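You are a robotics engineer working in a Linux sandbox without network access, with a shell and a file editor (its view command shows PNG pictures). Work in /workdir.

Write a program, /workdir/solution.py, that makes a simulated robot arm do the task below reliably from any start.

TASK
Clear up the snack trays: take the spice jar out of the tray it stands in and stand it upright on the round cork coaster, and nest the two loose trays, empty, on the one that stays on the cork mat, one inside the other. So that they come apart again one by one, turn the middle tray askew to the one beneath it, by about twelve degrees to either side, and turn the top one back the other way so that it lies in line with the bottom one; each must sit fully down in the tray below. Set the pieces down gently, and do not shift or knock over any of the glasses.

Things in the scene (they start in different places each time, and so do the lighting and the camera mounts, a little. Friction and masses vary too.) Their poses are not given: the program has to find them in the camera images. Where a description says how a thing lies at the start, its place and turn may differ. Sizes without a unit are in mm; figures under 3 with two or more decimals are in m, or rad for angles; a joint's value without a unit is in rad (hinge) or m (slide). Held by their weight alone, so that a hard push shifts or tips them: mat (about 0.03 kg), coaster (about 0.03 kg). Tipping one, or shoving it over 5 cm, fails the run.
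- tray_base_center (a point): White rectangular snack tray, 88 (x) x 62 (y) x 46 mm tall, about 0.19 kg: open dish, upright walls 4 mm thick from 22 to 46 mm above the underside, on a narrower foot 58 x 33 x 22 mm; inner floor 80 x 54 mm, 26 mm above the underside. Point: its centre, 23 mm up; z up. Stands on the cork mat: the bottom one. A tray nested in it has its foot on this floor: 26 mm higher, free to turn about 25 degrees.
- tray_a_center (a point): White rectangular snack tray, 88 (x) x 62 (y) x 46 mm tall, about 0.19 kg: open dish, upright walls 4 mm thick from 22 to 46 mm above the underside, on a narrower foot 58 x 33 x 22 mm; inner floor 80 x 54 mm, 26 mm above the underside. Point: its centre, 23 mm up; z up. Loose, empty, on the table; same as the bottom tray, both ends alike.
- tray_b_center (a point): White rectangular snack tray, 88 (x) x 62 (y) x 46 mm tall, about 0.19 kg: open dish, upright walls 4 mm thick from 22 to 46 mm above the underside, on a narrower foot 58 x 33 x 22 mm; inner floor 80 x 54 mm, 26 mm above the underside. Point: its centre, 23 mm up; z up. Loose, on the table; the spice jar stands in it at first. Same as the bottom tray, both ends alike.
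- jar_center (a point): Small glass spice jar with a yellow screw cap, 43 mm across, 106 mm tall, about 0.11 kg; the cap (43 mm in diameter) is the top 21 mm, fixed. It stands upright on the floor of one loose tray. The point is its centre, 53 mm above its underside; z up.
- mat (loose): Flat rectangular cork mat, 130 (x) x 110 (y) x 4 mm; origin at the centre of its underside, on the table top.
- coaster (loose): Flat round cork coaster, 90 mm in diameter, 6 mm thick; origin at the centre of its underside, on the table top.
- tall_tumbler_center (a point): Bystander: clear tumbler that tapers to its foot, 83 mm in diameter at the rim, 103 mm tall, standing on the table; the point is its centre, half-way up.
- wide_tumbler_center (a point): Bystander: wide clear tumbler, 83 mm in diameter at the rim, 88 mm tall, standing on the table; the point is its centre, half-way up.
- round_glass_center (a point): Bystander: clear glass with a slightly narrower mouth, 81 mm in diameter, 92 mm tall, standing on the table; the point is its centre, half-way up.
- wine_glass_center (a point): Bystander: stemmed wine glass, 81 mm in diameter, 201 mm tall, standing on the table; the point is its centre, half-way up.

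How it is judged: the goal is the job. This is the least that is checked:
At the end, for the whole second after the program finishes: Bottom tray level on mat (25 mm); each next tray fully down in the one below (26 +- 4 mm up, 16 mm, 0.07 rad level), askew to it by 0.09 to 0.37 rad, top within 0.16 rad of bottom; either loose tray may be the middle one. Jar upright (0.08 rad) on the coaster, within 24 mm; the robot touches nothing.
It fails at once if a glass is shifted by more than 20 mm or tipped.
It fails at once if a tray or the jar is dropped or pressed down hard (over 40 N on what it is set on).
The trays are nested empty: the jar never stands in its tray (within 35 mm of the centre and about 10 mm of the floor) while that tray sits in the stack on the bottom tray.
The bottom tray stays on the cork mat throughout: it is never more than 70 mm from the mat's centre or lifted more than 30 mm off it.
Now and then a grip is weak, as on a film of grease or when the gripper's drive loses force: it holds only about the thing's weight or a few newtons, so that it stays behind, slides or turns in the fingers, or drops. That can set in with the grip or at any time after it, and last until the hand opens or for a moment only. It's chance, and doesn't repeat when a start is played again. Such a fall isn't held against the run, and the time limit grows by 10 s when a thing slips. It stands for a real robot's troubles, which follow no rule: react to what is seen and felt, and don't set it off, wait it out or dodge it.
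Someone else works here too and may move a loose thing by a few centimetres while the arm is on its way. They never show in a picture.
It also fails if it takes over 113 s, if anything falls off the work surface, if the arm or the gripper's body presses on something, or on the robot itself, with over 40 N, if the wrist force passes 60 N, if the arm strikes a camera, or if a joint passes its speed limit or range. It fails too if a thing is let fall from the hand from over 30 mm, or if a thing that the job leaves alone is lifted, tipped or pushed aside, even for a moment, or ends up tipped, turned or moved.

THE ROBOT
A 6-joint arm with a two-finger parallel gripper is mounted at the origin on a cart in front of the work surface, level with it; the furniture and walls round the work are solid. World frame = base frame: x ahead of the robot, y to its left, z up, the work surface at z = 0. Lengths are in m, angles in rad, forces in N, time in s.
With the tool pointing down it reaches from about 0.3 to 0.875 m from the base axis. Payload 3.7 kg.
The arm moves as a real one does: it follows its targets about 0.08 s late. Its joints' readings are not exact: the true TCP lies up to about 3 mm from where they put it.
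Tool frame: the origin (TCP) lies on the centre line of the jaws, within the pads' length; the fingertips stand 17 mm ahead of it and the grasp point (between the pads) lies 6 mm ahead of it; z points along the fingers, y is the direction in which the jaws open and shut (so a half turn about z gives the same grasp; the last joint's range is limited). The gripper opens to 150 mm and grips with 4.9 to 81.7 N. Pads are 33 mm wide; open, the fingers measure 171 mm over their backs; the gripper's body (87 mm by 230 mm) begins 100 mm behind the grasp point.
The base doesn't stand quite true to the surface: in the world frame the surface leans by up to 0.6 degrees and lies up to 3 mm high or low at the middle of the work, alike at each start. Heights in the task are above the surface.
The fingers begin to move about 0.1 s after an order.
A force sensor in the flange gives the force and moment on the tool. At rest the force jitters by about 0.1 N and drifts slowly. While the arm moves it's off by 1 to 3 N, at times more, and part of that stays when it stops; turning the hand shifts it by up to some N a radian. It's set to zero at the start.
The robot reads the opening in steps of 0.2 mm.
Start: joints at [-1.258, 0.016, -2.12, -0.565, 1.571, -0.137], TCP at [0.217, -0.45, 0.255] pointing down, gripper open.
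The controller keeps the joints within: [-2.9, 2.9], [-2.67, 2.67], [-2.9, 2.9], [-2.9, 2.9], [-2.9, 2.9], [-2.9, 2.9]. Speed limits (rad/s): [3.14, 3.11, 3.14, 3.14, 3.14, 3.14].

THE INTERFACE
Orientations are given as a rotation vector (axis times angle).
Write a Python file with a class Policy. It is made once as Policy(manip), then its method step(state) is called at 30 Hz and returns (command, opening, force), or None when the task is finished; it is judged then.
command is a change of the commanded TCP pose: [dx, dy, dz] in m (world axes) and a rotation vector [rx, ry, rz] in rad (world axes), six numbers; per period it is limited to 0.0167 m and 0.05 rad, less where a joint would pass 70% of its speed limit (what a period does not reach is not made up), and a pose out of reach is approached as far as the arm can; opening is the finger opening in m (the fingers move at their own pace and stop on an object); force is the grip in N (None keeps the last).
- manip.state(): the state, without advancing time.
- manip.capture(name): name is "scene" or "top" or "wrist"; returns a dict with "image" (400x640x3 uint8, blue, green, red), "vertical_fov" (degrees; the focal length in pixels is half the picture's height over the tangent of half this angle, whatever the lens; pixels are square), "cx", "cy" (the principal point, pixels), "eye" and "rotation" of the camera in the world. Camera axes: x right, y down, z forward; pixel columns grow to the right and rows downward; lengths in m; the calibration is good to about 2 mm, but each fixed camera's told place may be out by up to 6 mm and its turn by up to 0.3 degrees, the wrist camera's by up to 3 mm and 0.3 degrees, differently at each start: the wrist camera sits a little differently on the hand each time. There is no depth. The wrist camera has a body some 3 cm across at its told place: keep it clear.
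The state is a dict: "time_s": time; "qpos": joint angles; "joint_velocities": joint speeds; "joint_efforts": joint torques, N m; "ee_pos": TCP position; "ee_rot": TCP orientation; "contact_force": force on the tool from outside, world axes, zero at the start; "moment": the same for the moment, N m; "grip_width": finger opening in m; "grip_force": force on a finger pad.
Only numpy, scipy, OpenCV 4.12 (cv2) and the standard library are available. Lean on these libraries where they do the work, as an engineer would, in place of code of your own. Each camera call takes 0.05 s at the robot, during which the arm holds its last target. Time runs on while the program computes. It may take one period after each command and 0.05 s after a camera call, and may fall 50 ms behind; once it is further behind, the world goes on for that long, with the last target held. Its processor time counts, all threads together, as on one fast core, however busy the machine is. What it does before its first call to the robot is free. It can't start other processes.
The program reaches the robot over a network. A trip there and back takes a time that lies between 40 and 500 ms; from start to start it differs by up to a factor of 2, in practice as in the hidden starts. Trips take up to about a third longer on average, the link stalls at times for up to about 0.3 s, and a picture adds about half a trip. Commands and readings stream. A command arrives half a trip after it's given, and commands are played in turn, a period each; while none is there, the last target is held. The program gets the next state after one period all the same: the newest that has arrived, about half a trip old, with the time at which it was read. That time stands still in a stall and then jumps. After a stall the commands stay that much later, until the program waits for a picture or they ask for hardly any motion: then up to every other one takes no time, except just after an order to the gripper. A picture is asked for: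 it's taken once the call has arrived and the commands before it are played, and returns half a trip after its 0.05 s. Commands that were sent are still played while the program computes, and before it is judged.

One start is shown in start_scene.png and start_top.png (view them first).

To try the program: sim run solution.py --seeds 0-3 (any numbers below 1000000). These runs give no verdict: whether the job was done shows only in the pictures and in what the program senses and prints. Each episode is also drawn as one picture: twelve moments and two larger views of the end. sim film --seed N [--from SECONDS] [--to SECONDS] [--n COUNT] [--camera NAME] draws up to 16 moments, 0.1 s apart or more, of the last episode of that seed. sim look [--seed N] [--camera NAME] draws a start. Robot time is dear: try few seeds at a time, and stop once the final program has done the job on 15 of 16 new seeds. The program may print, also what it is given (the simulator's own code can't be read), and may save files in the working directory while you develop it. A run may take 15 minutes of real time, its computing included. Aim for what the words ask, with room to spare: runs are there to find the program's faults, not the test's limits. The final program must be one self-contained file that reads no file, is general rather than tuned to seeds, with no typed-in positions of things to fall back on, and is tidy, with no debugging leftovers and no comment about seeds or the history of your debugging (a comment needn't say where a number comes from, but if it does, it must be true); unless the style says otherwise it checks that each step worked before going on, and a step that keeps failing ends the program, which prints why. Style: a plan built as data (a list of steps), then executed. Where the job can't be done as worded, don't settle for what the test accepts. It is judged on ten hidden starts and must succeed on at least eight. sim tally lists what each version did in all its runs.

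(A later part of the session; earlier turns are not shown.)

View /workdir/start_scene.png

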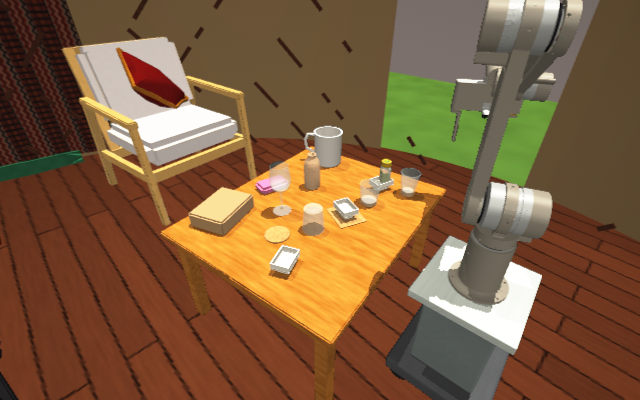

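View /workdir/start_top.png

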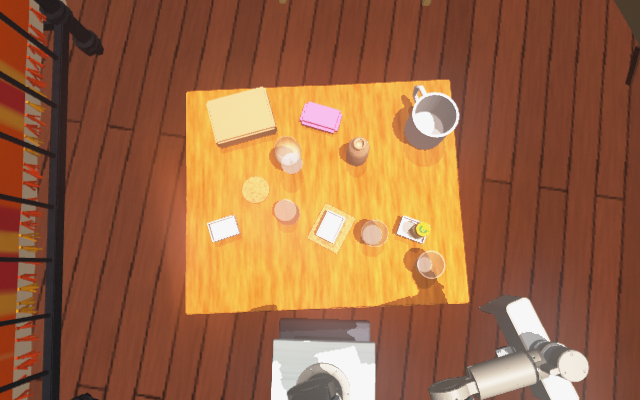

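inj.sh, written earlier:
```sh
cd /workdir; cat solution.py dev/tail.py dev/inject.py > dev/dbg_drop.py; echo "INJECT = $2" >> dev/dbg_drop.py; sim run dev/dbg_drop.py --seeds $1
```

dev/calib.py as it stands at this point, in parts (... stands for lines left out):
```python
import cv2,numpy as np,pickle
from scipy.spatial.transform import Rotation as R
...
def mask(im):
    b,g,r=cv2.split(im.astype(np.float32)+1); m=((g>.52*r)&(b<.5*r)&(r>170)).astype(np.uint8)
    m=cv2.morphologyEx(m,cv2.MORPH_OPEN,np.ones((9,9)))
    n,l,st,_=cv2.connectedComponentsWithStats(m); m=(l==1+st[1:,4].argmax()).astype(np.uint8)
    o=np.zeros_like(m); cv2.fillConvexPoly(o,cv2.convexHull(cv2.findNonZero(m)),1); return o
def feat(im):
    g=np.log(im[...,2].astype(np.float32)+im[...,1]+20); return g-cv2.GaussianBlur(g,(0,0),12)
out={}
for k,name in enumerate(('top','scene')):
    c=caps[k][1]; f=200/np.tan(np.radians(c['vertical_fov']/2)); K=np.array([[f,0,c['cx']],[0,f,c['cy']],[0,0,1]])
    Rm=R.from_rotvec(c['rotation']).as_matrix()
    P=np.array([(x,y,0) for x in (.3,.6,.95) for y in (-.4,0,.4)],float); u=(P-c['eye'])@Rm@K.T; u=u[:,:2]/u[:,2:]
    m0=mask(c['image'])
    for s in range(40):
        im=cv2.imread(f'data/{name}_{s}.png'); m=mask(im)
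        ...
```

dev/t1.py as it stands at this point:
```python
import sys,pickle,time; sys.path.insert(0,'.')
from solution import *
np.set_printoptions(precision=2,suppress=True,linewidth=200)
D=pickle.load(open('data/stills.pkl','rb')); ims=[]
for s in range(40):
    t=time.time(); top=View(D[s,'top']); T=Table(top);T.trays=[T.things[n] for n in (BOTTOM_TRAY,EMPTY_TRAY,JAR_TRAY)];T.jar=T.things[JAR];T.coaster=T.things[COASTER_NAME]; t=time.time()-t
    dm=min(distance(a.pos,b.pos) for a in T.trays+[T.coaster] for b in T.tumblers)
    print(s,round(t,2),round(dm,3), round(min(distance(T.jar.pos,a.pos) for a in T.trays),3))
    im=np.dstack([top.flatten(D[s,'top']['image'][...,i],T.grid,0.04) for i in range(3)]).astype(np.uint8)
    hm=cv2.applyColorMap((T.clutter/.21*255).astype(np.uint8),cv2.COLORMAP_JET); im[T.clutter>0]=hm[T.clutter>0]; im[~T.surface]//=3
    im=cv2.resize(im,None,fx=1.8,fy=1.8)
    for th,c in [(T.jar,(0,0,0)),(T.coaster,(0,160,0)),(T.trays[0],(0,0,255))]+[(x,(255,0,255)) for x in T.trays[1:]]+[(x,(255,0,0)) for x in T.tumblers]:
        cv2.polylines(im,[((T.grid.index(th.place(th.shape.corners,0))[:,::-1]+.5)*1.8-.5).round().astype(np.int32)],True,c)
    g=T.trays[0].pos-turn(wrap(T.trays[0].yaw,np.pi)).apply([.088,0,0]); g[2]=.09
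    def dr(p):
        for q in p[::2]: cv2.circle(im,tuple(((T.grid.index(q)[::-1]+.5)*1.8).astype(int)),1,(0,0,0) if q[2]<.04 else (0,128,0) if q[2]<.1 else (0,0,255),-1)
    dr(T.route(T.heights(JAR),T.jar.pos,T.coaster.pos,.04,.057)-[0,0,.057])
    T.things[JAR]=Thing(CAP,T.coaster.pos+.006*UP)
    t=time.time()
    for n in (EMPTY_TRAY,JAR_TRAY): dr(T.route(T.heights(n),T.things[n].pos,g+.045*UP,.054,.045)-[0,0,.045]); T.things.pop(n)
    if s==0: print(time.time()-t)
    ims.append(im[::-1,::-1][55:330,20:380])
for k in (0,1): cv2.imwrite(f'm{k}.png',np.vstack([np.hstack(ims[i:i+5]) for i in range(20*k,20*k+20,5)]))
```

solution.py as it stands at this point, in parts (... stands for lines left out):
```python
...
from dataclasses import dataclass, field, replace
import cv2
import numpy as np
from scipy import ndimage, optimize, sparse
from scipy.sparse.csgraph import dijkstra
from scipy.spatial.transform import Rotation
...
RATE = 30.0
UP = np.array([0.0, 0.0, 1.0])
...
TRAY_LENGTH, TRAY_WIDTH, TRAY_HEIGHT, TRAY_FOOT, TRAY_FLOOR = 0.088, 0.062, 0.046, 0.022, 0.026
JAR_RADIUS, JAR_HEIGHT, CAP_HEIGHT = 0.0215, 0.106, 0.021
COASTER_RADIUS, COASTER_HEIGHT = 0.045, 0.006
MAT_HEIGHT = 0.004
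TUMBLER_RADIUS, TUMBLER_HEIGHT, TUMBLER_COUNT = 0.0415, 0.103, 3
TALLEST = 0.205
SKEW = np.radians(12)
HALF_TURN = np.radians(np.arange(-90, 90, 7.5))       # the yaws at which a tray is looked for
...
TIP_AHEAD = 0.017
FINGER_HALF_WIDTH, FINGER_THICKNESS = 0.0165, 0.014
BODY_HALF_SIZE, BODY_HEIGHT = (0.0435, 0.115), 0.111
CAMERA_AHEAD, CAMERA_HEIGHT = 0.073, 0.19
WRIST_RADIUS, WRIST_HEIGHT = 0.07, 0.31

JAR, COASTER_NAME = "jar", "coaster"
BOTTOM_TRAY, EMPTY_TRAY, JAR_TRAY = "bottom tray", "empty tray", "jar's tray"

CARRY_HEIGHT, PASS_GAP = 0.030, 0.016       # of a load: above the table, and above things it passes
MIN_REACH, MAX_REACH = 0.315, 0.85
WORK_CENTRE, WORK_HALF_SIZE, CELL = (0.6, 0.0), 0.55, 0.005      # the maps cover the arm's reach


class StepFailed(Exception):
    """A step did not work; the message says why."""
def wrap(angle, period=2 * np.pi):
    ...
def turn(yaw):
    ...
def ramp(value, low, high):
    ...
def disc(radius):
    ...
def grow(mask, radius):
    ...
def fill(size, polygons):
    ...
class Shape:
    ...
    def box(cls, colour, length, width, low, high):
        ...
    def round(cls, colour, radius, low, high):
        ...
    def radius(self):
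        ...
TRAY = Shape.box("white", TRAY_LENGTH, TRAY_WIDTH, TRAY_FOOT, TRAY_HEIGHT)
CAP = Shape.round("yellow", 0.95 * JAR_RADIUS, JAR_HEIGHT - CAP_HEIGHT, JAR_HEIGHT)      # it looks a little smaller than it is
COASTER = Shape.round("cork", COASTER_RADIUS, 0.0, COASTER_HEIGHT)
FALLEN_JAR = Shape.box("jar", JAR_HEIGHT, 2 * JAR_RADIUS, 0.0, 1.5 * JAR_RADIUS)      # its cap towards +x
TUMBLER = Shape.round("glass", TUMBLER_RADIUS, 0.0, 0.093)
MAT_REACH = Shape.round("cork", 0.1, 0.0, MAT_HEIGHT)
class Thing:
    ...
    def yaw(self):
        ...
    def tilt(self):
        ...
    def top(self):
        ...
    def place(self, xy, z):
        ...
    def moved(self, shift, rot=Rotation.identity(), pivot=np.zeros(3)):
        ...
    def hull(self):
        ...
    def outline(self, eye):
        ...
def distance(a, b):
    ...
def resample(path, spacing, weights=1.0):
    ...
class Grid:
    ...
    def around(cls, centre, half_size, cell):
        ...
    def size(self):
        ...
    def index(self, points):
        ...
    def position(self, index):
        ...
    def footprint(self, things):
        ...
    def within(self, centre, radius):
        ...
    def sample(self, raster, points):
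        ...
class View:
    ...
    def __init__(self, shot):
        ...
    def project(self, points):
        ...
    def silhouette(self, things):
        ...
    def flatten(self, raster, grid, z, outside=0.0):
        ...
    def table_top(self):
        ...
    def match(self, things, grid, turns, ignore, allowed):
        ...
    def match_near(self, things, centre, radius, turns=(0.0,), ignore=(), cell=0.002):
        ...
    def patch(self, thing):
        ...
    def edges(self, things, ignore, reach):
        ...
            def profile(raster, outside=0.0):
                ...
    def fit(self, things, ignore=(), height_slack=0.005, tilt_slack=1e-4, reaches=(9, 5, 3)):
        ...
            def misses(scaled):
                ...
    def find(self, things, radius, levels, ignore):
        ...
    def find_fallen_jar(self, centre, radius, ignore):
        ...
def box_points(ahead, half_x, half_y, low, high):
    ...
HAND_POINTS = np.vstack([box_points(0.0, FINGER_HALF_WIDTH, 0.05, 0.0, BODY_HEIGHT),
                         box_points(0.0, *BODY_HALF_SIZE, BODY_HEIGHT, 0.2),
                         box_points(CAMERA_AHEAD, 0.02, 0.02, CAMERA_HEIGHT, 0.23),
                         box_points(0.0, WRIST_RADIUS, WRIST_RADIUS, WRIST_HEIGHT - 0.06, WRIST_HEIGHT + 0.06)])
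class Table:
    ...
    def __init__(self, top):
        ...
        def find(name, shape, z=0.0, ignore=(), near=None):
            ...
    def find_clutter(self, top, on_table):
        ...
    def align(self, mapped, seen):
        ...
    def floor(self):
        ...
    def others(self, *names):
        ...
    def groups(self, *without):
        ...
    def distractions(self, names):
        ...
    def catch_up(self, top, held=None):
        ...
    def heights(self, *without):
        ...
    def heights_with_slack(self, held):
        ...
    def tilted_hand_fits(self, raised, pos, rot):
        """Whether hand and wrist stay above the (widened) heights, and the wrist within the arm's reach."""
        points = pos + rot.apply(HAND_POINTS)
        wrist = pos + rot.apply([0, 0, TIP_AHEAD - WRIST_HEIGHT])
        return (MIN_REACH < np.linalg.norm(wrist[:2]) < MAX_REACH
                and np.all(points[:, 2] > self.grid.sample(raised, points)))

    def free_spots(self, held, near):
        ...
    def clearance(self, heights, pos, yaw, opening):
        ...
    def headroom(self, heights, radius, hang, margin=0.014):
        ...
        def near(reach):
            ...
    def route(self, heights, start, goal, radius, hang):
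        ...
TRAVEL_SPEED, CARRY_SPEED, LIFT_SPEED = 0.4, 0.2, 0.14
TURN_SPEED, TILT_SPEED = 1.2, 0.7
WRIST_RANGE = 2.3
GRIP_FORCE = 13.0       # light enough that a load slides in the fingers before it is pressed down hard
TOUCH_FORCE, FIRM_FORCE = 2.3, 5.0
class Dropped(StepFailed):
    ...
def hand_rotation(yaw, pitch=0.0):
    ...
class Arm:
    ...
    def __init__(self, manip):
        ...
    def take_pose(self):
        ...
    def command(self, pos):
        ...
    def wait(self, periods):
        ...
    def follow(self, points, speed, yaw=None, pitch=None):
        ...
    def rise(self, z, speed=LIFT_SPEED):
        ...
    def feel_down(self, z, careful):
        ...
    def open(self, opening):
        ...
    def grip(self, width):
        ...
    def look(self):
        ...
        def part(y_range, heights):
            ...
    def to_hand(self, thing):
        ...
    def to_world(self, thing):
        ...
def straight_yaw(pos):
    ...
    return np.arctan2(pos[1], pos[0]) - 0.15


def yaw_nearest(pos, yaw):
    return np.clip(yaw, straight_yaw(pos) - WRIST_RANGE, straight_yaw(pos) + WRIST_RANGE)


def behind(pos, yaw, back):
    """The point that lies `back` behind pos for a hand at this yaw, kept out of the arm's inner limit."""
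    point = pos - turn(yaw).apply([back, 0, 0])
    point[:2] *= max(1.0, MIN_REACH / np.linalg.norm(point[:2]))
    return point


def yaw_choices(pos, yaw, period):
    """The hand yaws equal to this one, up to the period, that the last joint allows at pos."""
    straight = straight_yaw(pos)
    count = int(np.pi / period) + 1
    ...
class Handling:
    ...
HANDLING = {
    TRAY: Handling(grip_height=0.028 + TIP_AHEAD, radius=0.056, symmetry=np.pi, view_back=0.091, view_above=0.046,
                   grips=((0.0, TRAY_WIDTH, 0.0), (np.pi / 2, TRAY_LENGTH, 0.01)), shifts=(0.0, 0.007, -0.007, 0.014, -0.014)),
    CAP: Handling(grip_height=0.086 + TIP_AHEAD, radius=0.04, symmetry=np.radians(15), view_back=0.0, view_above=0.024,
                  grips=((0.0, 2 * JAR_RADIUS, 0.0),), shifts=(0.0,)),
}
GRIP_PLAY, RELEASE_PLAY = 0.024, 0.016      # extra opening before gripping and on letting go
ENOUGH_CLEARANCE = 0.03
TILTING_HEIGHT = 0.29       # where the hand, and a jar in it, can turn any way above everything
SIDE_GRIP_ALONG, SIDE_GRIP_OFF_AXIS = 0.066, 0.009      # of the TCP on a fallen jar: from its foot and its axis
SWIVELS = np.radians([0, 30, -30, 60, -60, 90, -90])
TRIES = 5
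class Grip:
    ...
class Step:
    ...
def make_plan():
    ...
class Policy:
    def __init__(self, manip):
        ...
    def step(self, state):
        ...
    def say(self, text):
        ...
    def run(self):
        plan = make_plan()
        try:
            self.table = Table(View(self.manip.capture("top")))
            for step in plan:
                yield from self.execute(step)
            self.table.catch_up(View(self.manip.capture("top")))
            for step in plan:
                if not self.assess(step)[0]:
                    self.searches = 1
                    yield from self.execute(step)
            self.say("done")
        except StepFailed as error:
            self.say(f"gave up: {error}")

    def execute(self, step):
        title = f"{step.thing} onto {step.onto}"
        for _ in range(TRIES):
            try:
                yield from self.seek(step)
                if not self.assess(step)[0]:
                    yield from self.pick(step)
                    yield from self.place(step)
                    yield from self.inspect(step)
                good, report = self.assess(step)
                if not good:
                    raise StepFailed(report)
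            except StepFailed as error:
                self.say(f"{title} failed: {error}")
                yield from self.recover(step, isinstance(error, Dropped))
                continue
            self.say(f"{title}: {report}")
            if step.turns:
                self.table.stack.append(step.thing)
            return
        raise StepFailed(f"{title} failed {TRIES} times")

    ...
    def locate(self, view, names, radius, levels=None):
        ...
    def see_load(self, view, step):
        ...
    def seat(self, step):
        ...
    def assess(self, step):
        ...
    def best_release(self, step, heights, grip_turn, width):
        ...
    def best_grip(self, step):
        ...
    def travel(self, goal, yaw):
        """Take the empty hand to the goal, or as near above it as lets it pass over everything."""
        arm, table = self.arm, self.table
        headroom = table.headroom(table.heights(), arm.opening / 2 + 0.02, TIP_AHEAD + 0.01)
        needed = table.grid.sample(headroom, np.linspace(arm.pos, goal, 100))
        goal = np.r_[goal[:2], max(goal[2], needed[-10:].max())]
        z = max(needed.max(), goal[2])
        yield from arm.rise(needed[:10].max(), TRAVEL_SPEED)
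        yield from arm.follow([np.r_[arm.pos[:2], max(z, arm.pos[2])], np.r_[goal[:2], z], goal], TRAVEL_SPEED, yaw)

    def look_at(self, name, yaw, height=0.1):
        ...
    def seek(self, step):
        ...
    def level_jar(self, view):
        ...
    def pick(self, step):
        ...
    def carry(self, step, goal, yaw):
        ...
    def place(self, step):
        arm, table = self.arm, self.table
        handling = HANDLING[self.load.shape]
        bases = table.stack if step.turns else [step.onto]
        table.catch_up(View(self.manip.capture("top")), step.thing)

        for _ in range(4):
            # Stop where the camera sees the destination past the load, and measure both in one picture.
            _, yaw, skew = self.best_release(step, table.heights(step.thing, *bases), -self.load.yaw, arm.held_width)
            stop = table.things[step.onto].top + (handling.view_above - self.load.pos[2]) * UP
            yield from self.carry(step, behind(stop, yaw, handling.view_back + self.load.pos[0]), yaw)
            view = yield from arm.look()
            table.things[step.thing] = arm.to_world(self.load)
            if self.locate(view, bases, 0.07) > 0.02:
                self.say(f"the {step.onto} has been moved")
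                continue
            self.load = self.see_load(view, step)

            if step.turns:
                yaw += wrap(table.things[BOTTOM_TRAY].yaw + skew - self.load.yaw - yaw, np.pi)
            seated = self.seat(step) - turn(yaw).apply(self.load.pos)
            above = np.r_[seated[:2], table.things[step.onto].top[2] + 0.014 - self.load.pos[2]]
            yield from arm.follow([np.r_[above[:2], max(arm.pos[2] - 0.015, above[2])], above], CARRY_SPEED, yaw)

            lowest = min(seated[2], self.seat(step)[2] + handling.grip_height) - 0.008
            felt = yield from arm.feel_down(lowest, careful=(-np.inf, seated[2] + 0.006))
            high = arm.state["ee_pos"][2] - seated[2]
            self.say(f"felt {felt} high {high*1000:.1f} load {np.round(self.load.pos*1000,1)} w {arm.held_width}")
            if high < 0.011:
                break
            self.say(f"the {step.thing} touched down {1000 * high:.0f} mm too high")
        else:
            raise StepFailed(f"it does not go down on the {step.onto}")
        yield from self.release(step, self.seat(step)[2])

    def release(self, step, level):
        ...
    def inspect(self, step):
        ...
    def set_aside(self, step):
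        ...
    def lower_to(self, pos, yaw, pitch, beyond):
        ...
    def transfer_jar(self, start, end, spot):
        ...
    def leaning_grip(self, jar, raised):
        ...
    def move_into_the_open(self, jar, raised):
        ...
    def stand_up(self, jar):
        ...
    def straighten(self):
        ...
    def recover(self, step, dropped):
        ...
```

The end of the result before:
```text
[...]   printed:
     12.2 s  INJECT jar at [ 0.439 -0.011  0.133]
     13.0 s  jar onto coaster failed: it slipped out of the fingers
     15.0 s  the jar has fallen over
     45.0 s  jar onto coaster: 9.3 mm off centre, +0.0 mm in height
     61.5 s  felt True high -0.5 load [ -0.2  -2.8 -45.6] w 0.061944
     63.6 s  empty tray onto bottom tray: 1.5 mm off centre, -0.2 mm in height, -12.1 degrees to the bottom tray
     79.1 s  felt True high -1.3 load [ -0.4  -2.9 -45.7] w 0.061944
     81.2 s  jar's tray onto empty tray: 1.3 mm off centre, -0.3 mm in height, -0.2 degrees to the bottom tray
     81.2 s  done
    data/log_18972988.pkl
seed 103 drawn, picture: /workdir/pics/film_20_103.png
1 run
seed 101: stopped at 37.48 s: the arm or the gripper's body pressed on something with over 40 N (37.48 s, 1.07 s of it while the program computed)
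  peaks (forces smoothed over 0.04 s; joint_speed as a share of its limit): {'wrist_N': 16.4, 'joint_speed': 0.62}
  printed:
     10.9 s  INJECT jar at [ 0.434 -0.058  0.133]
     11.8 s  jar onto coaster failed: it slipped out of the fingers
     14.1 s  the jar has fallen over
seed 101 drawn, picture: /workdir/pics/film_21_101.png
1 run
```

```bash
cd /workdir; sim film --seed 101 --from 14 --to 37.4 --n 16 --camera scene; sim film --seed 103 --from 15 --to 45 --n 16 --camera scene
```

View /workdir/pics/film_21_101.png

```text
picture: /workdir/pics/part_1_101.png
picture: /workdir/pics/part_2_103.png
```

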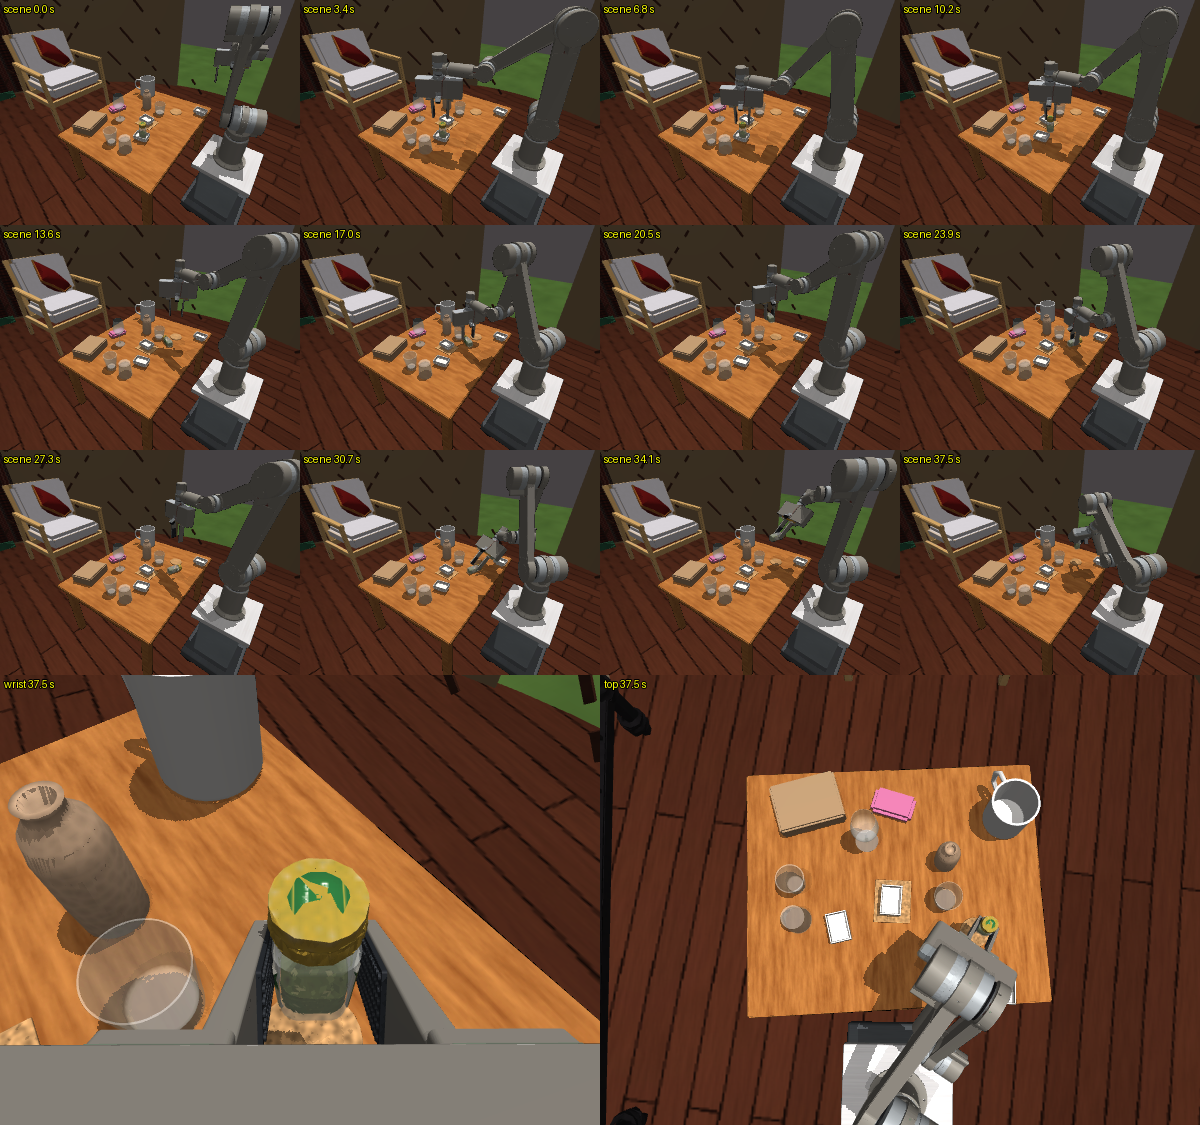

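```bash
cd /workdir; python3 - <<'E'
s=open('solution.py').read()
def rep(a,b):
    global s
    assert s.count(a)==1,(s.count(a),a)
    s=s.replace(a,b)
rep('''        """Whether hand and wrist stay above the (widened) heights, and the wrist within the arm's reach."""''','''        """Whether hand and wrist stay above the heights, and lean sideways or away from the base.

        Leaning towards the base would fold the forearm down onto the cart.
        """''')
rep("return (MIN_REACH < np.linalg.norm(wrist[:2]) < MAX_REACH","return (max(np.linalg.norm(pos[:2]), 0.42) < np.linalg.norm(wrist[:2]) < MAX_REACH")
rep("90, -90])","90, -90, 105, -105])")
open('solution.py','w').write(s)
E
bash dev/inj.sh 101 "{JAR:('t',2.2),JAR_TRAY:('d',0.01)}"; bash dev/inj.sh 102 "{JAR:('t',1.5),EMPTY_TRAY:('t',0.3)}"
```

```text
seed 101: ran (90.93 s, 2.48 s of it while the program computed)
  peaks (forces smoothed over 0.04 s; joint_speed as a share of its limit): {'wrist_N': 17.43, 'joint_speed': 0.46}
  printed:
     10.9 s  INJECT jar at [ 0.434 -0.058  0.133]
     11.8 s  jar onto coaster failed: it slipped out of the fingers
     14.2 s  the jar has fallen over
     45.0 s  jar onto coaster: 3.2 mm off centre, +0.0 mm in height
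     59.1 s  felt True high -2.0 load [ -0.2  -1.9 -47. ] w 0.061944
     61.2 s  empty tray onto bottom tray: 0.2 mm off centre, +0.0 mm in height, +12.1 degrees to the bottom tray
     72.3 s  INJECT jar's tray at [0.568 0.04  0.153]
     73.0 s  jar's tray onto empty tray failed: it slipped out of the fingers
     87.1 s  felt True high -2.1 load [ -0.1  -2.  -45. ] w 0.062122
     89.2 s  jar's tray onto empty tray: 0.9 mm off centre, -0.2 mm in height, -0.1 degrees to the bottom tray
     89.2 s  done
    data/log_19111637.pkl
seed 101 drawn, picture: /workdir/pics/film_22_101.png
1 run
seed 102: ran (70.33 s, 2.24 s of it while the program computed)
  peaks (forces smoothed over 0.04 s; joint_speed as a share of its limit): {'wrist_N': 16.29, 'joint_speed': 0.5}; upsets: ['tray_a was moved 26 mm at 4.8 s']
  printed:
     10.3 s  INJECT jar at [0.397 0.129 0.14 ]
     11.0 s  jar onto coaster failed: it slipped out of the fingers
     24.8 s  felt True high 0.2 load [   1.    -1.5 -103. ] w 0.042185999999999994
     26.8 s  jar onto coaster: 1.6 mm off centre, -1.7 mm in height
     35.0 s  INJECT empty tray at [0.534 0.414 0.061]
     35.7 s  empty tray onto bottom tray failed: it slipped out of the fingers
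     51.2 s  felt True high -0.9 load [ -0.5  -1.6 -45.6] w 0.061944
     53.2 s  empty tray onto bottom tray: 1.2 mm off centre, -1.0 mm in height, -12.8 degrees to the bottom tray
     66.7 s  felt True high 0.1 load [ -0.7  -1.7 -45.4] w 0.061944
     68.7 s  jar's tray onto empty tray: 1.0 mm off centre, +1.5 mm in height, -0.7 degrees to the bottom tray
     68.7 s  done
    data/log_19171104.pkl
seed 102 drawn, picture: /workdir/pics/film_23_102.png
1 run
```

```bash
cd /workdir; python3 - <<'E'
s=open('solution.py').read()
def rep(a,b):
    global s
    assert s.count(a)==1,(s.count(a),a)
    s=s.replace(a,b)
s=''.join(l for l in s.splitlines(True) if 'felt {felt}' not in l)
rep("felt = yield from arm.feel_down(lowest","yield from arm.feel_down(lowest")
rep("0.030, 0.016 ","0.030, 0.022 ")
rep('''        needed = table.grid.sample(headroom, np.linspace(arm.pos, goal, 100))
''','''        line = np.array([in_reach(point) for point in np.linspace(arm.pos, goal, 100)])
        needed = table.grid.sample(headroom, line)
''')
rep('''        goal = np.r_[goal[:2], max(goal[2], needed[-10:].max())]
        z = max(needed.max(), goal[2])
        yield from arm.rise(needed[:10].max(), TRAVEL_SPEED)
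        yield from arm.follow([np.r_[arm.pos[:2], max(z, arm.pos[2])], np.r_[goal[:2], z], goal], TRAVEL_SPEED, yaw)
''','''        goal = np.r_[goal[:2], max(goal[2], needed[-10:].max())]
        z = max(needed.max(), goal[2])
        yield from arm.rise(needed[:10].max(), TRAVEL_SPEED)
        line[:, 2] = np.linspace(max(z, arm.pos[2]), z, len(line))
        yield from arm.follow([*line, goal], TRAVEL_SPEED, yaw)
''')
rep('''def behind(pos, yaw, back):
    """The point that lies `back` behind pos for a hand at this yaw, kept out of the arm's inner limit."""
    point = pos - turn(yaw).apply([back, 0, 0])
    point[:2] *= max(1.0, MIN_REACH / np.linalg.norm(point[:2]))
    return point
''','''def in_reach(pos):
    """The point, pushed outwards if it lies too near the base."""
    return np.r_[pos[:2] * max(1.0, MIN_REACH / np.linalg.norm(pos[:2])), pos[2]]


def behind(pos, yaw, back):
    """The point that lies `back` behind pos for a hand at this yaw."""
    return in_reach(pos - turn(yaw).apply([back, 0, 0]))
''')
rep("                if not self.assess(step)[0]:\n                    self.searches","                if step.thing not in self.table.stack and not self.assess(step)[0]:\n                    self.searches")
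open('solution.py','w').write(s)
E
cat solution.py; (for s in $(seq 40 99); do f=$(sim look --seed $s --camera top | awk '{print $2}'); mv $f data/top_$s.png; done)
```

```bash
cd /workdir; sed -e "s/enumerate(('top','scene'))/enumerate(('top',))/; s/range(40)/range(100)/; s/stills.pkl/stills2.pkl/" dev/calib.py > dev/calib2.py; python3 dev/calib2.py | grep fail; sed -e "s/stills.pkl/stills2.pkl/; s/range(40)/range(40,100)/; s/for k in (0,1)/for k in (0,1,2)/; s/print(s,/print(s,len(T.tumblers),/" dev/t1.py > dev/t8.py; python3 dev/t8.py | awk '{printf "%s:%s:%s ",$1,$2,$NF}'
```

```text
"""Stand the spice jar on the coaster and nest the two loose trays on the one on the mat.

The fixed cameras give a map of the table, the wrist camera locates each thing just before it
is gripped or something is set on it, and the force sensor ends each set-down. The job is a
list of steps (see make_plan); each is checked, and tried again if it did not work.
"""
from dataclasses import dataclass, field, replace

import cv2
import numpy as np
from scipy import ndimage, optimize, sparse
from scipy.sparse.csgraph import dijkstra
from scipy.spatial.transform import Rotation

cv2.setNumThreads(1)

RATE = 30.0
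UP = np.array([0.0, 0.0, 1.0])

# The things (m, rad).
TRAY_LENGTH, TRAY_WIDTH, TRAY_HEIGHT, TRAY_FOOT, TRAY_FLOOR = 0.088, 0.062, 0.046, 0.022, 0.026
JAR_RADIUS, JAR_HEIGHT, CAP_HEIGHT = 0.0215, 0.106, 0.021
COASTER_RADIUS, COASTER_HEIGHT = 0.045, 0.006
MAT_HEIGHT = 0.004
TUMBLER_RADIUS, TUMBLER_HEIGHT, TUMBLER_COUNT = 0.0415, 0.103, 3
TALLEST = 0.205
SKEW = np.radians(12)
HALF_TURN = np.radians(np.arange(-90, 90, 7.5))       # the yaws at which a tray is looked for

# The hand (m); heights are measured up from the fingertips.
TIP_AHEAD = 0.017
FINGER_HALF_WIDTH, FINGER_THICKNESS = 0.0165, 0.014
BODY_HALF_SIZE, BODY_HEIGHT = (0.0435, 0.115), 0.111
CAMERA_AHEAD, CAMERA_HEIGHT = 0.073, 0.19
WRIST_RADIUS, WRIST_HEIGHT = 0.07, 0.31

JAR, COASTER_NAME = "jar", "coaster"
BOTTOM_TRAY, EMPTY_TRAY, JAR_TRAY = "bottom tray", "empty tray", "jar's tray"

CARRY_HEIGHT, PASS_GAP = 0.030, 0.022       # of a load: above the table, and above things it passes
MIN_REACH, MAX_REACH = 0.315, 0.85
WORK_CENTRE, WORK_HALF_SIZE, CELL = (0.6, 0.0), 0.55, 0.005      # the maps cover the arm's reach


class StepFailed(Exception):
    """A step did not work; the message says why."""


def wrap(angle, period=2 * np.pi):
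    return (angle + period / 2) % period - period / 2


def turn(yaw):
    return Rotation.from_rotvec(yaw * UP)


def ramp(value, low, high):
    return np.clip((value - low) / (high - low), 0, 1)


def disc(radius):
    size = 2 * int(round(radius)) + 1
    return cv2.getStructuringElement(cv2.MORPH_ELLIPSE, (size, size))


def grow(mask, radius):
    return cv2.dilate(mask.astype(np.uint8), disc(radius)) > 0


def fill(size, polygons):
    """Mask of the convex hulls of some sets of pixel points."""
    mask = np.zeros(size, np.uint8)
    for points in polygons:
        cv2.fillConvexPoly(mask, cv2.convexHull(np.round(points * 16).astype(np.int32)), 1, shift=4)
    return mask > 0


# ---------------------------------------------------------------- shapes and things

@dataclass(frozen=True, eq=False)
class Shape:
    """An upright prism: the part of a thing that the cameras look for."""
    colour: str
    corners: np.ndarray
    points: np.ndarray      # samples of the outline, with their outward normals
    normals: np.ndarray
    low: float
    high: float

    @classmethod
    def box(cls, colour, length, width, low, high):
        corners = np.array([[1, 1], [-1, 1], [-1, -1], [1, -1]]) * [length / 2, width / 2]
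        points, normals = [], []
        for start, end in zip(corners, np.roll(corners, -1, axis=0)):
            side = np.linalg.norm(end - start)
            along = (end - start) / side
            for distance in np.arange(0.005, side - 0.004, 0.002):
                points.append(start + distance * along)
                normals.append([along[1], -along[0]])
        return cls(colour, corners, np.array(points), np.array(normals), low, high)

    @classmethod
    def round(cls, colour, radius, low, high):
        angles = np.linspace(0, 2 * np.pi, 72, endpoint=False)
        normals = np.c_[np.cos(angles), np.sin(angles)]
        return cls(colour, radius * normals, radius * normals, normals, low, high)

    @property
    def radius(self):
        return np.linalg.norm(self.corners, axis=1).max()


TRAY = Shape.box("white", TRAY_LENGTH, TRAY_WIDTH, TRAY_FOOT, TRAY_HEIGHT)
CAP = Shape.round("yellow", 0.95 * JAR_RADIUS, JAR_HEIGHT - CAP_HEIGHT, JAR_HEIGHT)      # it looks a little smaller than it is
COASTER = Shape.round("cork", COASTER_RADIUS, 0.0, COASTER_HEIGHT)
FALLEN_JAR = Shape.box("jar", JAR_HEIGHT, 2 * JAR_RADIUS, 0.0, 1.5 * JAR_RADIUS)      # its cap towards +x
TUMBLER = Shape.round("glass", TUMBLER_RADIUS, 0.0, 0.093)
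MAT_REACH = Shape.round("cork", 0.1, 0.0, MAT_HEIGHT)


@dataclass(frozen=True, eq=False)
class Thing:
    shape: Shape
    pos: np.ndarray         # centre of the underside
    rot: Rotation = field(default_factory=Rotation.identity)

    @property
    def yaw(self):
        ahead = self.rot.apply([1, 0, 0])
        return np.arctan2(ahead[1], ahead[0])

    @property
    def tilt(self):
        return np.arccos(np.clip(self.rot.apply(UP)[2], -1, 1))

    @property
    def top(self):
        return self.pos + self.rot.apply(self.shape.high * UP)

    def place(self, xy, z):
        """World points of points given in the thing's own frame."""
        return self.pos + self.rot.apply(np.c_[xy, np.broadcast_to(z, len(xy))])

    def moved(self, shift, rot=Rotation.identity(), pivot=np.zeros(3)):
        return replace(self, pos=pivot + rot.apply(self.pos - pivot) + shift, rot=rot * self.rot)

    def hull(self):
        low = self.shape.low if self.shape is TRAY else 0.0
        return np.vstack([self.place(self.shape.corners, z) for z in (low, self.shape.high)])

    def outline(self, eye):
        """Points of the silhouette seen from the eye, and their outward normals."""
        shape = self.shape
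        local_eye = self.rot.inv().apply(eye - self.pos)[:2]
        wall_shows = np.sum((local_eye - shape.points) * shape.normals, axis=1) > 0
        points = self.place(shape.points, np.where(wall_shows, shape.low, shape.high))
        return points, self.rot.apply(np.c_[shape.normals, np.zeros(len(points))])


def distance(a, b):
    """Distance along the table between two points."""
    return np.linalg.norm(a[:2] - b[:2])


def resample(path, spacing, weights=1.0):
    """Evenly spaced points along a polyline."""
    along = np.r_[0, np.cumsum(np.linalg.norm(np.diff(path, axis=0) * weights, axis=1))]
    stops = np.linspace(0, along[-1], int(np.ceil(along[-1] / spacing)) + 2)
    return np.column_stack([np.interp(stops, along, column) for column in path.T])


@dataclass(frozen=True)
class Grid:
    """A square raster on a level plane: rows run along x, columns along y."""
    origin: np.ndarray
    cell: float
    count: int

    @classmethod
    def around(cls, centre, half_size, cell):
        half = int(half_size / cell)
        return cls(np.asarray(centre)[:2] - half * cell, cell, 2 * half + 1)

    @property
    def size(self):
        return self.count, self.count

    def index(self, points):
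        return (np.asarray(points)[..., :2] - self.origin) / self.cell

    def position(self, index):
        return self.origin + np.asarray(index) * self.cell

    def footprint(self, things):
        return fill(self.size, [self.index(t.place(t.shape.corners, 0.0))[:, ::-1] for t in things])

    def within(self, centre, radius):
        rows, cols = np.ogrid[:self.count, :self.count]
        row, col = self.index(centre)
        return np.hypot(rows - row, cols - col) * self.cell < radius

    def sample(self, raster, points):
        return ndimage.map_coordinates(raster, self.index(points).T, order=1, mode="nearest")


# ---------------------------------------------------------------- vision

class View:
    """One picture, with colour measures that shadows hardly change."""

    def __init__(self, shot):
        image = shot["image"].astype(np.float32)
        self.size = image.shape[:2]
        self.eye = np.asarray(shot["eye"], float)
        focal = self.size[0] / 2 / np.tan(np.radians(shot["vertical_fov"]) / 2)
        lens = np.array([[focal, 0, shot["cx"]], [0, focal, shot["cy"]], [0, 0, 1]])
        self.matrix = lens @ Rotation.from_rotvec(shot["rotation"]).as_matrix().T
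        blue, green, red = cv2.split(image + 1)
        brightest = np.maximum(np.maximum(red, green), blue)
        greyness = np.minimum(np.minimum(red, green), blue) / brightest
        self.wood = (green - blue > 0.22 * red) & (green < 0.9 * red) & (green > 0.55 * red)
        if self.wood.sum() < 1000:
            raise StepFailed("the table is not in the picture")
        self.chroma = red - blue
        wood_grey = np.median(greyness[self.wood])
        self.pale = (greyness - wood_grey) / (1 - wood_grey)    # 0 on wood, 1 on white
        hue = (green - blue) / np.maximum(brightest - blue, 8)  # 0 for red, 1 for yellow and green
        wood_hue = np.percentile(hue[self.wood], 80)            # higher where the wood's red is clipped
        yellower = cv2.blur(hue, (3, 3)) - np.interp(red, (190, 230), (min(wood_hue, 0.5), wood_hue))
        bluer = blue / green - max(np.median((blue / green)[self.wood]), 0.6)
        self.colours = {
            "white": ramp(self.pale, 0.45, 0.8),
            "glass": ramp(self.pale, 0.05, 0.15),
            "cork": ramp(self.pale, 0.03, 0.15) - ramp(self.pale, 0.45, 0.6),
            "yellow": ramp(yellower, 0.03, 0.11) * ramp(bluer, 0.17, 0.07),
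        }
        self.colours["jar"] = np.maximum(self.colours["yellow"], ramp(self.pale, 0.3, 0.5))
        self.hidden = np.zeros(self.size, bool)

    def project(self, points):
        pixels = (points - self.eye) @ self.matrix.T
        return pixels[..., :2] / pixels[..., 2:]

    def silhouette(self, things):
        return fill(self.size, [self.project(thing.hull()) for thing in things])

    def flatten(self, raster, grid, z, outside=0.0):
        """The picture as it falls on a level plane at height z."""
        corner = np.r_[grid.origin, z] - self.eye
        plane = np.c_[[0, grid.cell, 0], [grid.cell, 0, 0], corner]
        return cv2.warpPerspective(raster.astype(np.float32), self.matrix @ plane, grid.size,
                                   flags=cv2.INTER_LINEAR | cv2.WARP_INVERSE_MAP, borderValue=outside)

    def table_top(self):
        """Mask of the table: the hull of the largest stretch of wood."""
        labels, _ = ndimage.label(ndimage.binary_opening(self.wood, disc(4)))
        rows, cols = np.nonzero(labels == 1 + np.bincount(labels.ravel())[1:].argmax())
        return fill(self.size, [np.c_[cols, rows]])

    def match(self, things, grid, turns, ignore, allowed):
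        """Where on the grid a group of things fits best; returns them moved there, and a score.

        The score is 1 when the outline is full of their colour and a band round it is free of it.
        """
        lead = things[-1]
        shape = lead.shape
        seen = ~(self.hidden | self.silhouette(ignore))
        signs = self.flatten((2 * self.colours[shape.colour] - 1) * seen, grid, lead.top[2] - 0.004)
        seen = self.flatten(seen, grid, lead.top[2] - 0.004)
        stamp = Grid.around(lead.pos, shape.radius + 0.02, grid.cell)
        best = (-np.inf, 0.0, None)
        for yaw in turns:
            inside = stamp.footprint([t.moved(0, turn(yaw), lead.pos) for t in things])
            band = grow(inside, 0.009 / grid.cell) & ~inside
            kernel = (inside / inside.sum() - band / band.sum()).astype(np.float32) / 2
            scores = cv2.filter2D(signs, -1, kernel, borderType=cv2.BORDER_CONSTANT)
            scores /= np.maximum(cv2.filter2D(seen, -1, np.abs(kernel), borderType=cv2.BORDER_CONSTANT), 0.7)
            scores[~allowed] = -1
            if scores.max() > best[0]:
                best = (scores.max(), yaw, np.unravel_index(scores.argmax(), grid.size))
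        score, yaw, index = best
        shift = np.r_[grid.position(index) - lead.pos[:2], 0]
        return [t.moved(shift, turn(yaw), lead.pos) for t in things], score

    def match_near(self, things, centre, radius, turns=(0.0,), ignore=(), cell=0.002):
        grid = Grid.around(centre, radius + things[-1].shape.radius + 0.015, cell)
        return self.match(things, grid, turns, ignore, grid.within(centre, radius))

    def patch(self, thing):
        """Width and area of the patch that a thing makes on the wood, at the height of its top."""
        grid = Grid.around(thing.pos, 0.075, 0.001)
        pale = np.where(self.hidden, self.pale - 0.2, self.pale)
        patch = ndimage.binary_fill_holes(self.flatten(pale, grid, thing.top[2]) > 0.14)
        labels, _ = ndimage.label(cv2.morphologyEx(patch.astype(np.uint8), cv2.MORPH_OPEN, disc(14)))
        patch = (labels > 0) & (labels == labels[grid.count // 2, grid.count // 2])
        return 2 * ndimage.distance_transform_edt(patch).max() * grid.cell, patch.sum() * grid.cell ** 2

    def edges(self, things, ignore, reach):
        """Seek the silhouette's edge within `reach` pixels of each outline point that is in view.

        Returns the points, their normals in the picture, and the edge pixels (nan where none).
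        """
        blocked = self.hidden | grow(self.silhouette(ignore), 3)
        steps = np.arange(-reach - 3, reach + 4)
        found = []
        for thing in things:
            points, outward = thing.outline(self.eye)
            pixels = self.project(points)
            along = self.project(points + 0.001 * np.cross(thing.rot.apply(UP), outward)) - pixels
            normals = np.c_[along[:, 1], -along[:, 0]] / np.linalg.norm(along, axis=1)[:, None]
            normals *= np.sign(np.sum((self.project(points + 0.001 * outward) - pixels) * normals, 1))[:, None]
            lines = (pixels[:, None] + steps[:, None] * normals[:, None]).astype(np.float32)

            def profile(raster, outside=0.0):
                return cv2.remap(raster.astype(np.float32), lines, None, cv2.INTER_LINEAR, borderValue=outside)

            others = self.silhouette([t for t in things if t is not thing])
            covered = profile(blocked | others, 1.0) > 0.5
            in_view = ~covered[:, reach + 3:reach + 7].any(axis=1)
            colour = profile(self.colours[thing.shape.colour])
            fall = np.where(covered[:, 6:], 0, colour[:, :-6] + colour[:, 2:-4] - colour[:, 4:-2] - colour[:, 6:])
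            nearest = np.argmax(fall - 0.01 * np.abs(steps[3:-3]), axis=1)
            rows = np.arange(len(points))
            # White has no chroma in light or shade, so chroma places a tray's edge without bias.
            rising = profile(self.chroma) if thing.shape is TRAY else -colour
            window = nearest[:, None] + np.arange(6)
            weights = np.maximum(np.diff(rising, axis=1)[rows[:, None], window], 0) ** 2 + 1e-9
            offset = np.sum(weights * (steps[window] + 0.5), axis=1) / weights.sum(axis=1)
            offset[fall[rows, nearest] < 0.9] = np.nan
            found.append(np.c_[points, normals, pixels + offset[:, None] * normals][in_view])
        return np.split(np.vstack(found), [3, 5], axis=1)

    def fit(self, things, ignore=(), height_slack=0.005, tilt_slack=1e-4, reaches=(9, 5, 3)):
        """Move a group of things rigidly onto the edges in the picture.
< truncated lines 335-935 >
...ons.append((min(gap, ENOUGH_CLEARANCE) - awkward - 0.001 * abs(yaw - self.arm.yaw), yaw, skew))
        return max(options)

    def best_grip(self, step):
        """The grip that leaves the hand most room, here and at the destination."""
        thing = self.table.things[step.thing]
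        handling = HANDLING[thing.shape]
        there = self.table.heights(step.thing, *self.table.stack)
        on_stack = step.turns and distance(thing.pos, self.seat(step)) < 0.03
        here = there if on_stack else self.table.heights(step.thing)
        options = []
        for grip_turn, width, cost in handling.grips:
            merit = self.best_release(step, there, grip_turn, width)[0] - cost if step.turns else 0.0
            for yaw in yaw_choices(thing.pos, thing.yaw + grip_turn, handling.symmetry):
                for back in handling.shifts:
                    pos = thing.pos + turn(yaw).apply([-back, 0, handling.grip_height])
                    gap = self.table.clearance(here, pos, yaw, width + GRIP_PLAY)
                    room = min(gap, ENOUGH_CLEARANCE) + 4 * min(gap - 0.008, 0) - abs(back)
                    options.append((merit + room - 0.001 * abs(yaw - self.arm.yaw), Grip(yaw, width, back, gap)))
        return max(options, key=lambda option: option[0])[1]

    # -- doing

    def travel(self, goal, yaw):
        """Take the empty hand to the goal, or as near above it as lets it pass over everything."""
        arm, table = self.arm, self.table
        headroom = table.headroom(table.heights(), arm.opening / 2 + 0.02, TIP_AHEAD + 0.01)
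        line = np.array([in_reach(point) for point in np.linspace(arm.pos, goal, 100)])
        needed = table.grid.sample(headroom, line)
        goal = np.r_[goal[:2], max(goal[2], needed[-10:].max())]
        z = max(needed.max(), goal[2])
        yield from arm.rise(needed[:10].max(), TRAVEL_SPEED)
        line[:, 2] = np.linspace(max(z, arm.pos[2]), z, len(line))
        yield from arm.follow([*line, goal], TRAVEL_SPEED, yaw)

    def look_at(self, name, yaw, height=0.1):
        """A wrist picture from nearly straight above a thing."""
        yield from self.travel(behind(self.table.things[name].top + height * UP, yaw, 0.05), yaw)
        return (yield from self.arm.look())

    def seek(self, step):
        """Find the thing with the wrist camera; the longer it has been astray, the wider the search."""
        table, name = self.table, step.thing
        grip = self.best_grip(step)
        self.arm.opening = grip.width + GRIP_PLAY
        view = yield from self.look_at(name, grip.yaw, 0.1 + 0.05 * min(self.searches, 3))
        radius, last_seen = 0.08 + 0.04 * self.searches, table.things[name].pos
        if not self.searches:
            if self.locate(view, [name], radius) > 0.02:
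                self.say(f"the {name} has been moved")
        elif step.turns:
            base = table.things[step.onto]
            on_base = [base.pos[2] + TRAY_FLOOR, base.top[2]] if distance(base.pos, last_seen) < 0.12 else []
            self.locate(view, [name], radius, [table.floor, *on_base])
        else:
            glassy = [thing for thing in table.others(name) if thing.shape is not COASTER]
            fallen = view.find_fallen_jar(np.r_[last_seen[:2], table.floor], radius, glassy)
            if fallen:
                self.say("the jar has fallen over")
                yield from self.stand_up(fallen)
                view = yield from self.look_at(name, yaw_nearest(table.things[name].pos, self.arm.yaw))
            self.locate(view, [name], radius, [table.floor])
        self.searches = 0
        if not step.turns:
            self.level_jar(view)

    def level_jar(self, view):
        """The cap is too small to give its own height well; that follows from what the jar stands on."""
        table = self.table
        level = table.floor
        for name, rise in ((JAR_TRAY, TRAY_FLOOR), (COASTER_NAME, COASTER_HEIGHT)):
            if distance(table.things[JAR].pos, table.things[name].pos) < 0.08 and name not in table.stack:
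                self.locate(view, [name], 0.08)
                if distance(table.things[JAR].pos, table.things[name].pos) < 0.04:
                    level = table.things[name].pos[2] + rise
        self.locate(view, [JAR], 0.02, [level])

    def pick(self, step):
        arm, table, name = self.arm, self.table, step.thing
        for _ in range(3):
            # Look again from just above it, in case it was moved meanwhile.
            thing, grip = table.things[name], self.best_grip(step)
            if grip.clearance < -0.008:
                raise StepFailed("there is no room for the hand")
            arm.opening = grip.width + GRIP_PLAY
            brink = thing.hull()[:, 2].max() + TIP_AHEAD
            above = behind(np.r_[thing.top[:2], brink + 0.012], grip.yaw, grip.back)
            yield from self.travel(above, grip.yaw)
            tight = grip.clearance < 0.005
            careful = (-np.inf, TALLEST - BODY_HEIGHT + TIP_AHEAD) if tight else (brink - 0.005, brink + 0.005)
            yield from arm.follow([np.r_[above[:2], max(above[2], careful[1])]], CARRY_SPEED)
            if tight and (yield from arm.feel_down(above[2], careful)):
                raise StepFailed("the hand met something on the way down")
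            view = yield from arm.look()
            shift = self.locate(view, [name], 0.06, [thing.pos[2]] if thing.tilt > 0.01 else None)
            swing = wrap(table.things[name].yaw - thing.yaw, np.pi)
            if shift < 0.006 and abs(swing) < 0.1:
                break
            self.say(f"the {name} has been moved")
            yield from self.seek(step)
        else:
            raise StepFailed("it does not stay put")

        thing, yaw = table.things[name], grip.yaw + swing
        goal = behind(thing.pos + thing.rot.apply(HANDLING[thing.shape].grip_height * UP), yaw, grip.back)
        yield from arm.open(grip.width + GRIP_PLAY)
        yield from arm.follow([np.r_[goal[:2], arm.pos[2] - 0.004]], LIFT_SPEED, yaw)
        if (yield from arm.feel_down(goal[2], careful)):
            raise StepFailed("the fingers met something on the way down")
        yield from arm.grip(grip.width)
        self.load = arm.to_hand(thing)

    def carry(self, step, goal, yaw):
        arm, table = self.arm, self.table
        radius = max(HANDLING[self.load.shape].radius, arm.held_width / 2 + FINGER_THICKNESS + 0.003)
        radius += abs(self.load.pos[0])
        table.things[step.thing] = arm.to_world(self.load)
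        path = table.route(table.heights_with_slack(step.thing), arm.pos, goal, radius, -self.load.pos[2])
        yield from arm.rise(path[0, 2])
        yield from arm.follow(path, CARRY_SPEED, yaw)

    def place(self, step):
        arm, table = self.arm, self.table
        handling = HANDLING[self.load.shape]
        bases = table.stack if step.turns else [step.onto]
        table.catch_up(View(self.manip.capture("top")), step.thing)

        for _ in range(4):
            # Stop where the camera sees the destination past the load, and measure both in one picture.
            _, yaw, skew = self.best_release(step, table.heights(step.thing, *bases), -self.load.yaw, arm.held_width)
            stop = table.things[step.onto].top + (handling.view_above - self.load.pos[2]) * UP
            yield from self.carry(step, behind(stop, yaw, handling.view_back + self.load.pos[0]), yaw)
            view = yield from arm.look()
            table.things[step.thing] = arm.to_world(self.load)
            if self.locate(view, bases, 0.07) > 0.02:
                self.say(f"the {step.onto} has been moved")
                continue
            self.load = self.see_load(view, step)

            if step.turns:
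                yaw += wrap(table.things[BOTTOM_TRAY].yaw + skew - self.load.yaw - yaw, np.pi)
            seated = self.seat(step) - turn(yaw).apply(self.load.pos)
            above = np.r_[seated[:2], table.things[step.onto].top[2] + 0.014 - self.load.pos[2]]
            yield from arm.follow([np.r_[above[:2], max(arm.pos[2] - 0.015, above[2])], above], CARRY_SPEED, yaw)

            lowest = min(seated[2], self.seat(step)[2] + handling.grip_height) - 0.008
            yield from arm.feel_down(lowest, careful=(-np.inf, seated[2] + 0.006))
            high = arm.state["ee_pos"][2] - seated[2]
            if high < 0.011:
                break
            self.say(f"the {step.thing} touched down {1000 * high:.0f} mm too high")
        else:
            raise StepFailed(f"it does not go down on the {step.onto}")
        yield from self.release(step, self.seat(step)[2])

    def release(self, step, level):
        placed = self.arm.to_world(self.load)
        self.table.things[step.thing] = Thing(placed.shape, np.r_[placed.pos[:2], level], turn(placed.yaw))
        self.load = None
        yield from self.arm.open(self.arm.held_width + RELEASE_PLAY)

    def inspect(self, step):
        """Measure the thing where it was set down."""
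        table = self.table
        view = yield from self.look_at(step.thing, self.arm.yaw)
        if step.turns:
            found, support = view.fit([table.things[step.thing]], table.distractions([step.thing]), height_slack=0.01)
            if support < 0.7:
                raise StepFailed("it does not lie as it was set down")
            table.things[step.thing] = found[0]
        else:
            self.locate(view, [step.thing], 0.06)
            self.locate(view, [step.onto], 0.06)

    # -- recovering

    def set_aside(self, step):
        """Put the load down on the nearest free patch of the table."""
        arm = self.arm
        spot = self.table.free_spots(step.thing, arm.pos)[0]
        seated = spot[2] + HANDLING[self.load.shape].grip_height
        self.load = self.load.moved(-0.015 * UP)        # it may hang lower than it did
        yield from self.carry(step, spot, yaw_nearest(spot, arm.yaw))
        yield from arm.feel_down(seated - 0.008, careful=(-np.inf, seated + 0.006))
        yield from self.release(step, spot[2])

    def lower_to(self, pos, yaw, pitch, beyond):
        """Turn the hand high up, then bring it straight down to pos, or until it feels something just beyond."""
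        arm = self.arm
        yield from arm.rise(TILTING_HEIGHT, 0.3)
        yield from arm.follow([np.r_[pos[:2], TILTING_HEIGHT]], 0.3, yaw, pitch)
        yield from arm.follow([pos + 0.02 * UP], 0.25)
        yield from arm.wait(8)
        yield from arm.feel_down(pos[2] - beyond, careful=(-np.inf, pos[2] + 0.006))

    def transfer_jar(self, start, end, spot):
        """Grip the fallen jar in one hand pose and let go of it in another."""
        opening = 2 * JAR_RADIUS + GRIP_PLAY
        yield from self.arm.open(opening)
        yield from self.lower_to(*start, beyond=0.0)
        yield from self.arm.grip(2 * JAR_RADIUS)
        yield from self.lower_to(*end, beyond=0.012)
        self.table.things[JAR] = Thing(CAP, spot)
        yield from self.arm.open(opening)

    def leaning_grip(self, jar, raised):
        """The hand pose that grips the fallen jar leaning towards its cap, or None if there is no room."""
        pos = jar.pos + jar.rot.apply([SIDE_GRIP_ALONG - JAR_HEIGHT / 2, 0, JAR_RADIUS + SIDE_GRIP_OFF_AXIS])
        yaw = straight_yaw(pos) + wrap(jar.yaw - straight_yaw(pos), np.pi)
        pitch = np.sign(np.cos(yaw - jar.yaw)) * np.pi / 4
        return (pos, yaw, pitch) if self.table.tilted_hand_fits(raised, pos, hand_rotation(yaw, pitch)) else None

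    def move_into_the_open(self, jar, raised):
        """Lay the fallen jar where a leaning hand has room; returns it there."""
        table, heights = self.table, self.table.heights(JAR)
        yaw = straight_yaw(jar.pos) + wrap(jar.yaw - straight_yaw(jar.pos), np.pi)
        grips = [jar.pos + turn(yaw).apply([along, 0, JAR_RADIUS + 0.004]) for along in (0.0, 0.015, -0.015, 0.03, -0.03)]
        gaps = [table.clearance(heights, pos, yaw, 2 * JAR_RADIUS + GRIP_PLAY) for pos in grips]
        if max(gaps) < -0.004:
            raise StepFailed("there is no room to grip the fallen jar")
        start = grips[np.argmax(np.minimum(gaps, 0.01))]
        for spot in table.free_spots(JAR, jar.pos):
            for new_yaw in straight_yaw(spot) + SWIVELS:
                laid = jar.moved(spot - jar.pos, turn(new_yaw - yaw), jar.pos)
                end = spot + turn(new_yaw - yaw).apply(start - jar.pos)
                if self.leaning_grip(laid, raised) and table.clearance(heights, end, new_yaw, 0.1) > 0.03:
                    yield from self.transfer_jar((start, yaw, 0.0), (end, new_yaw, 0.0), spot)
                    return laid
        raise StepFailed("there is no room to lay the jar")

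    def stand_up(self, jar):
        """Grip the fallen jar with the hand leaning one way, and stand it with the hand leaning the other."""
        table = self.table
        table.things[JAR] = Thing(CAP, jar.pos)
        raised = cv2.dilate(table.heights(JAR), disc(0.015 / CELL))
        raised[raised > 0] += 0.008
        if not self.leaning_grip(jar, raised):
            jar = yield from self.move_into_the_open(jar, raised)
        start = self.leaning_grip(jar, raised)
        pitch = -start[2]
        for spot in (table.things[COASTER_NAME].top, *table.free_spots(JAR, jar.pos)):
            for yaw in straight_yaw(spot) + SWIVELS:
                end = spot + turn(yaw).apply([np.sign(pitch) * SIDE_GRIP_OFF_AXIS, 0, SIDE_GRIP_ALONG])
                if table.tilted_hand_fits(raised, end, hand_rotation(yaw, pitch)):
                    yield from self.transfer_jar(start, (end, yaw, pitch), spot)
                    yield from self.straighten()
                    return
        raise StepFailed("there is no room to stand the jar up")

    def straighten(self):
        if self.arm.pitch:
            yield from self.arm.rise(TILTING_HEIGHT, 0.25)
            yield from self.arm.follow([self.arm.pos], TRAVEL_SPEED, pitch=0.0)
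            self.arm.pitch = 0.0

    def recover(self, step, dropped):
        """Get the hand empty and clear, and note where to look for the thing."""
        arm, table = self.arm, self.table
        if self.load is not None and not dropped:
            try:
                yield from self.set_aside(step)
            except StepFailed as error:
                self.say(f"setting the {step.thing} aside failed: {error}")
                dropped = isinstance(error, Dropped)
        if arm.held_width is not None:
            thing = table.things[step.thing]
            landed = (arm.last_held_at + arm.state["ee_pos"]) / 2
            table.things[step.thing] = Thing(thing.shape, np.r_[landed[:2], table.floor], turn(thing.yaw))
        self.load, arm.held_width = None, None
        if arm.opening == 0.0 and not dropped:
            yield from arm.open(arm.state["grip_width"] + RELEASE_PLAY)
        self.searches += 1
        yield from arm.rise(min(arm.pos[2] + 0.06, TILTING_HEIGHT))
        yield from self.straighten()
```

```text
40:3:0.002 41:3:0.004 42:3:0.007 43:3:0.011 44:3:0.004 45:3:0.004 46:3:0.002 47:3:0.014 48:3:0.006 49:3:0.005 50:3:0.009 51:3:0.005 52:3:0.009 53:3:0.01 54:3:0.006 55:3:0.007 56:3:0.006 57:3:0.008 58:3:0.01 59:3:0.008 60:3:0.012 61:3:0.015 62:3:0.007 63:3:0.017 64:3:0.017 65:3:0.002 66:3:0.01 67:3:0.01 68:3:0.014 69:3:0.005 70:3:0.011 71:2:0.002 72:3:0.003 73:3:0.01 74:3:0.003 75:3:0.009 76:3:0.008 77:3:0.007 78:3:0.006 79:3:0.007 80:3:0.005 81:3:0.015 82:3:0.007 83:3:0.005 84:3:0.006 85:3:0.006 86:3:0.01 87:3:0.006 88:3:0.008 89:3:0.004 90:3:0.014 91:3:0.004 92:3:0.007 93:3:0.008 94:3:0.002 95:3:0.01 96:3:0.006 97:3:0.009 98:3:0.003 99:3:0.004
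```

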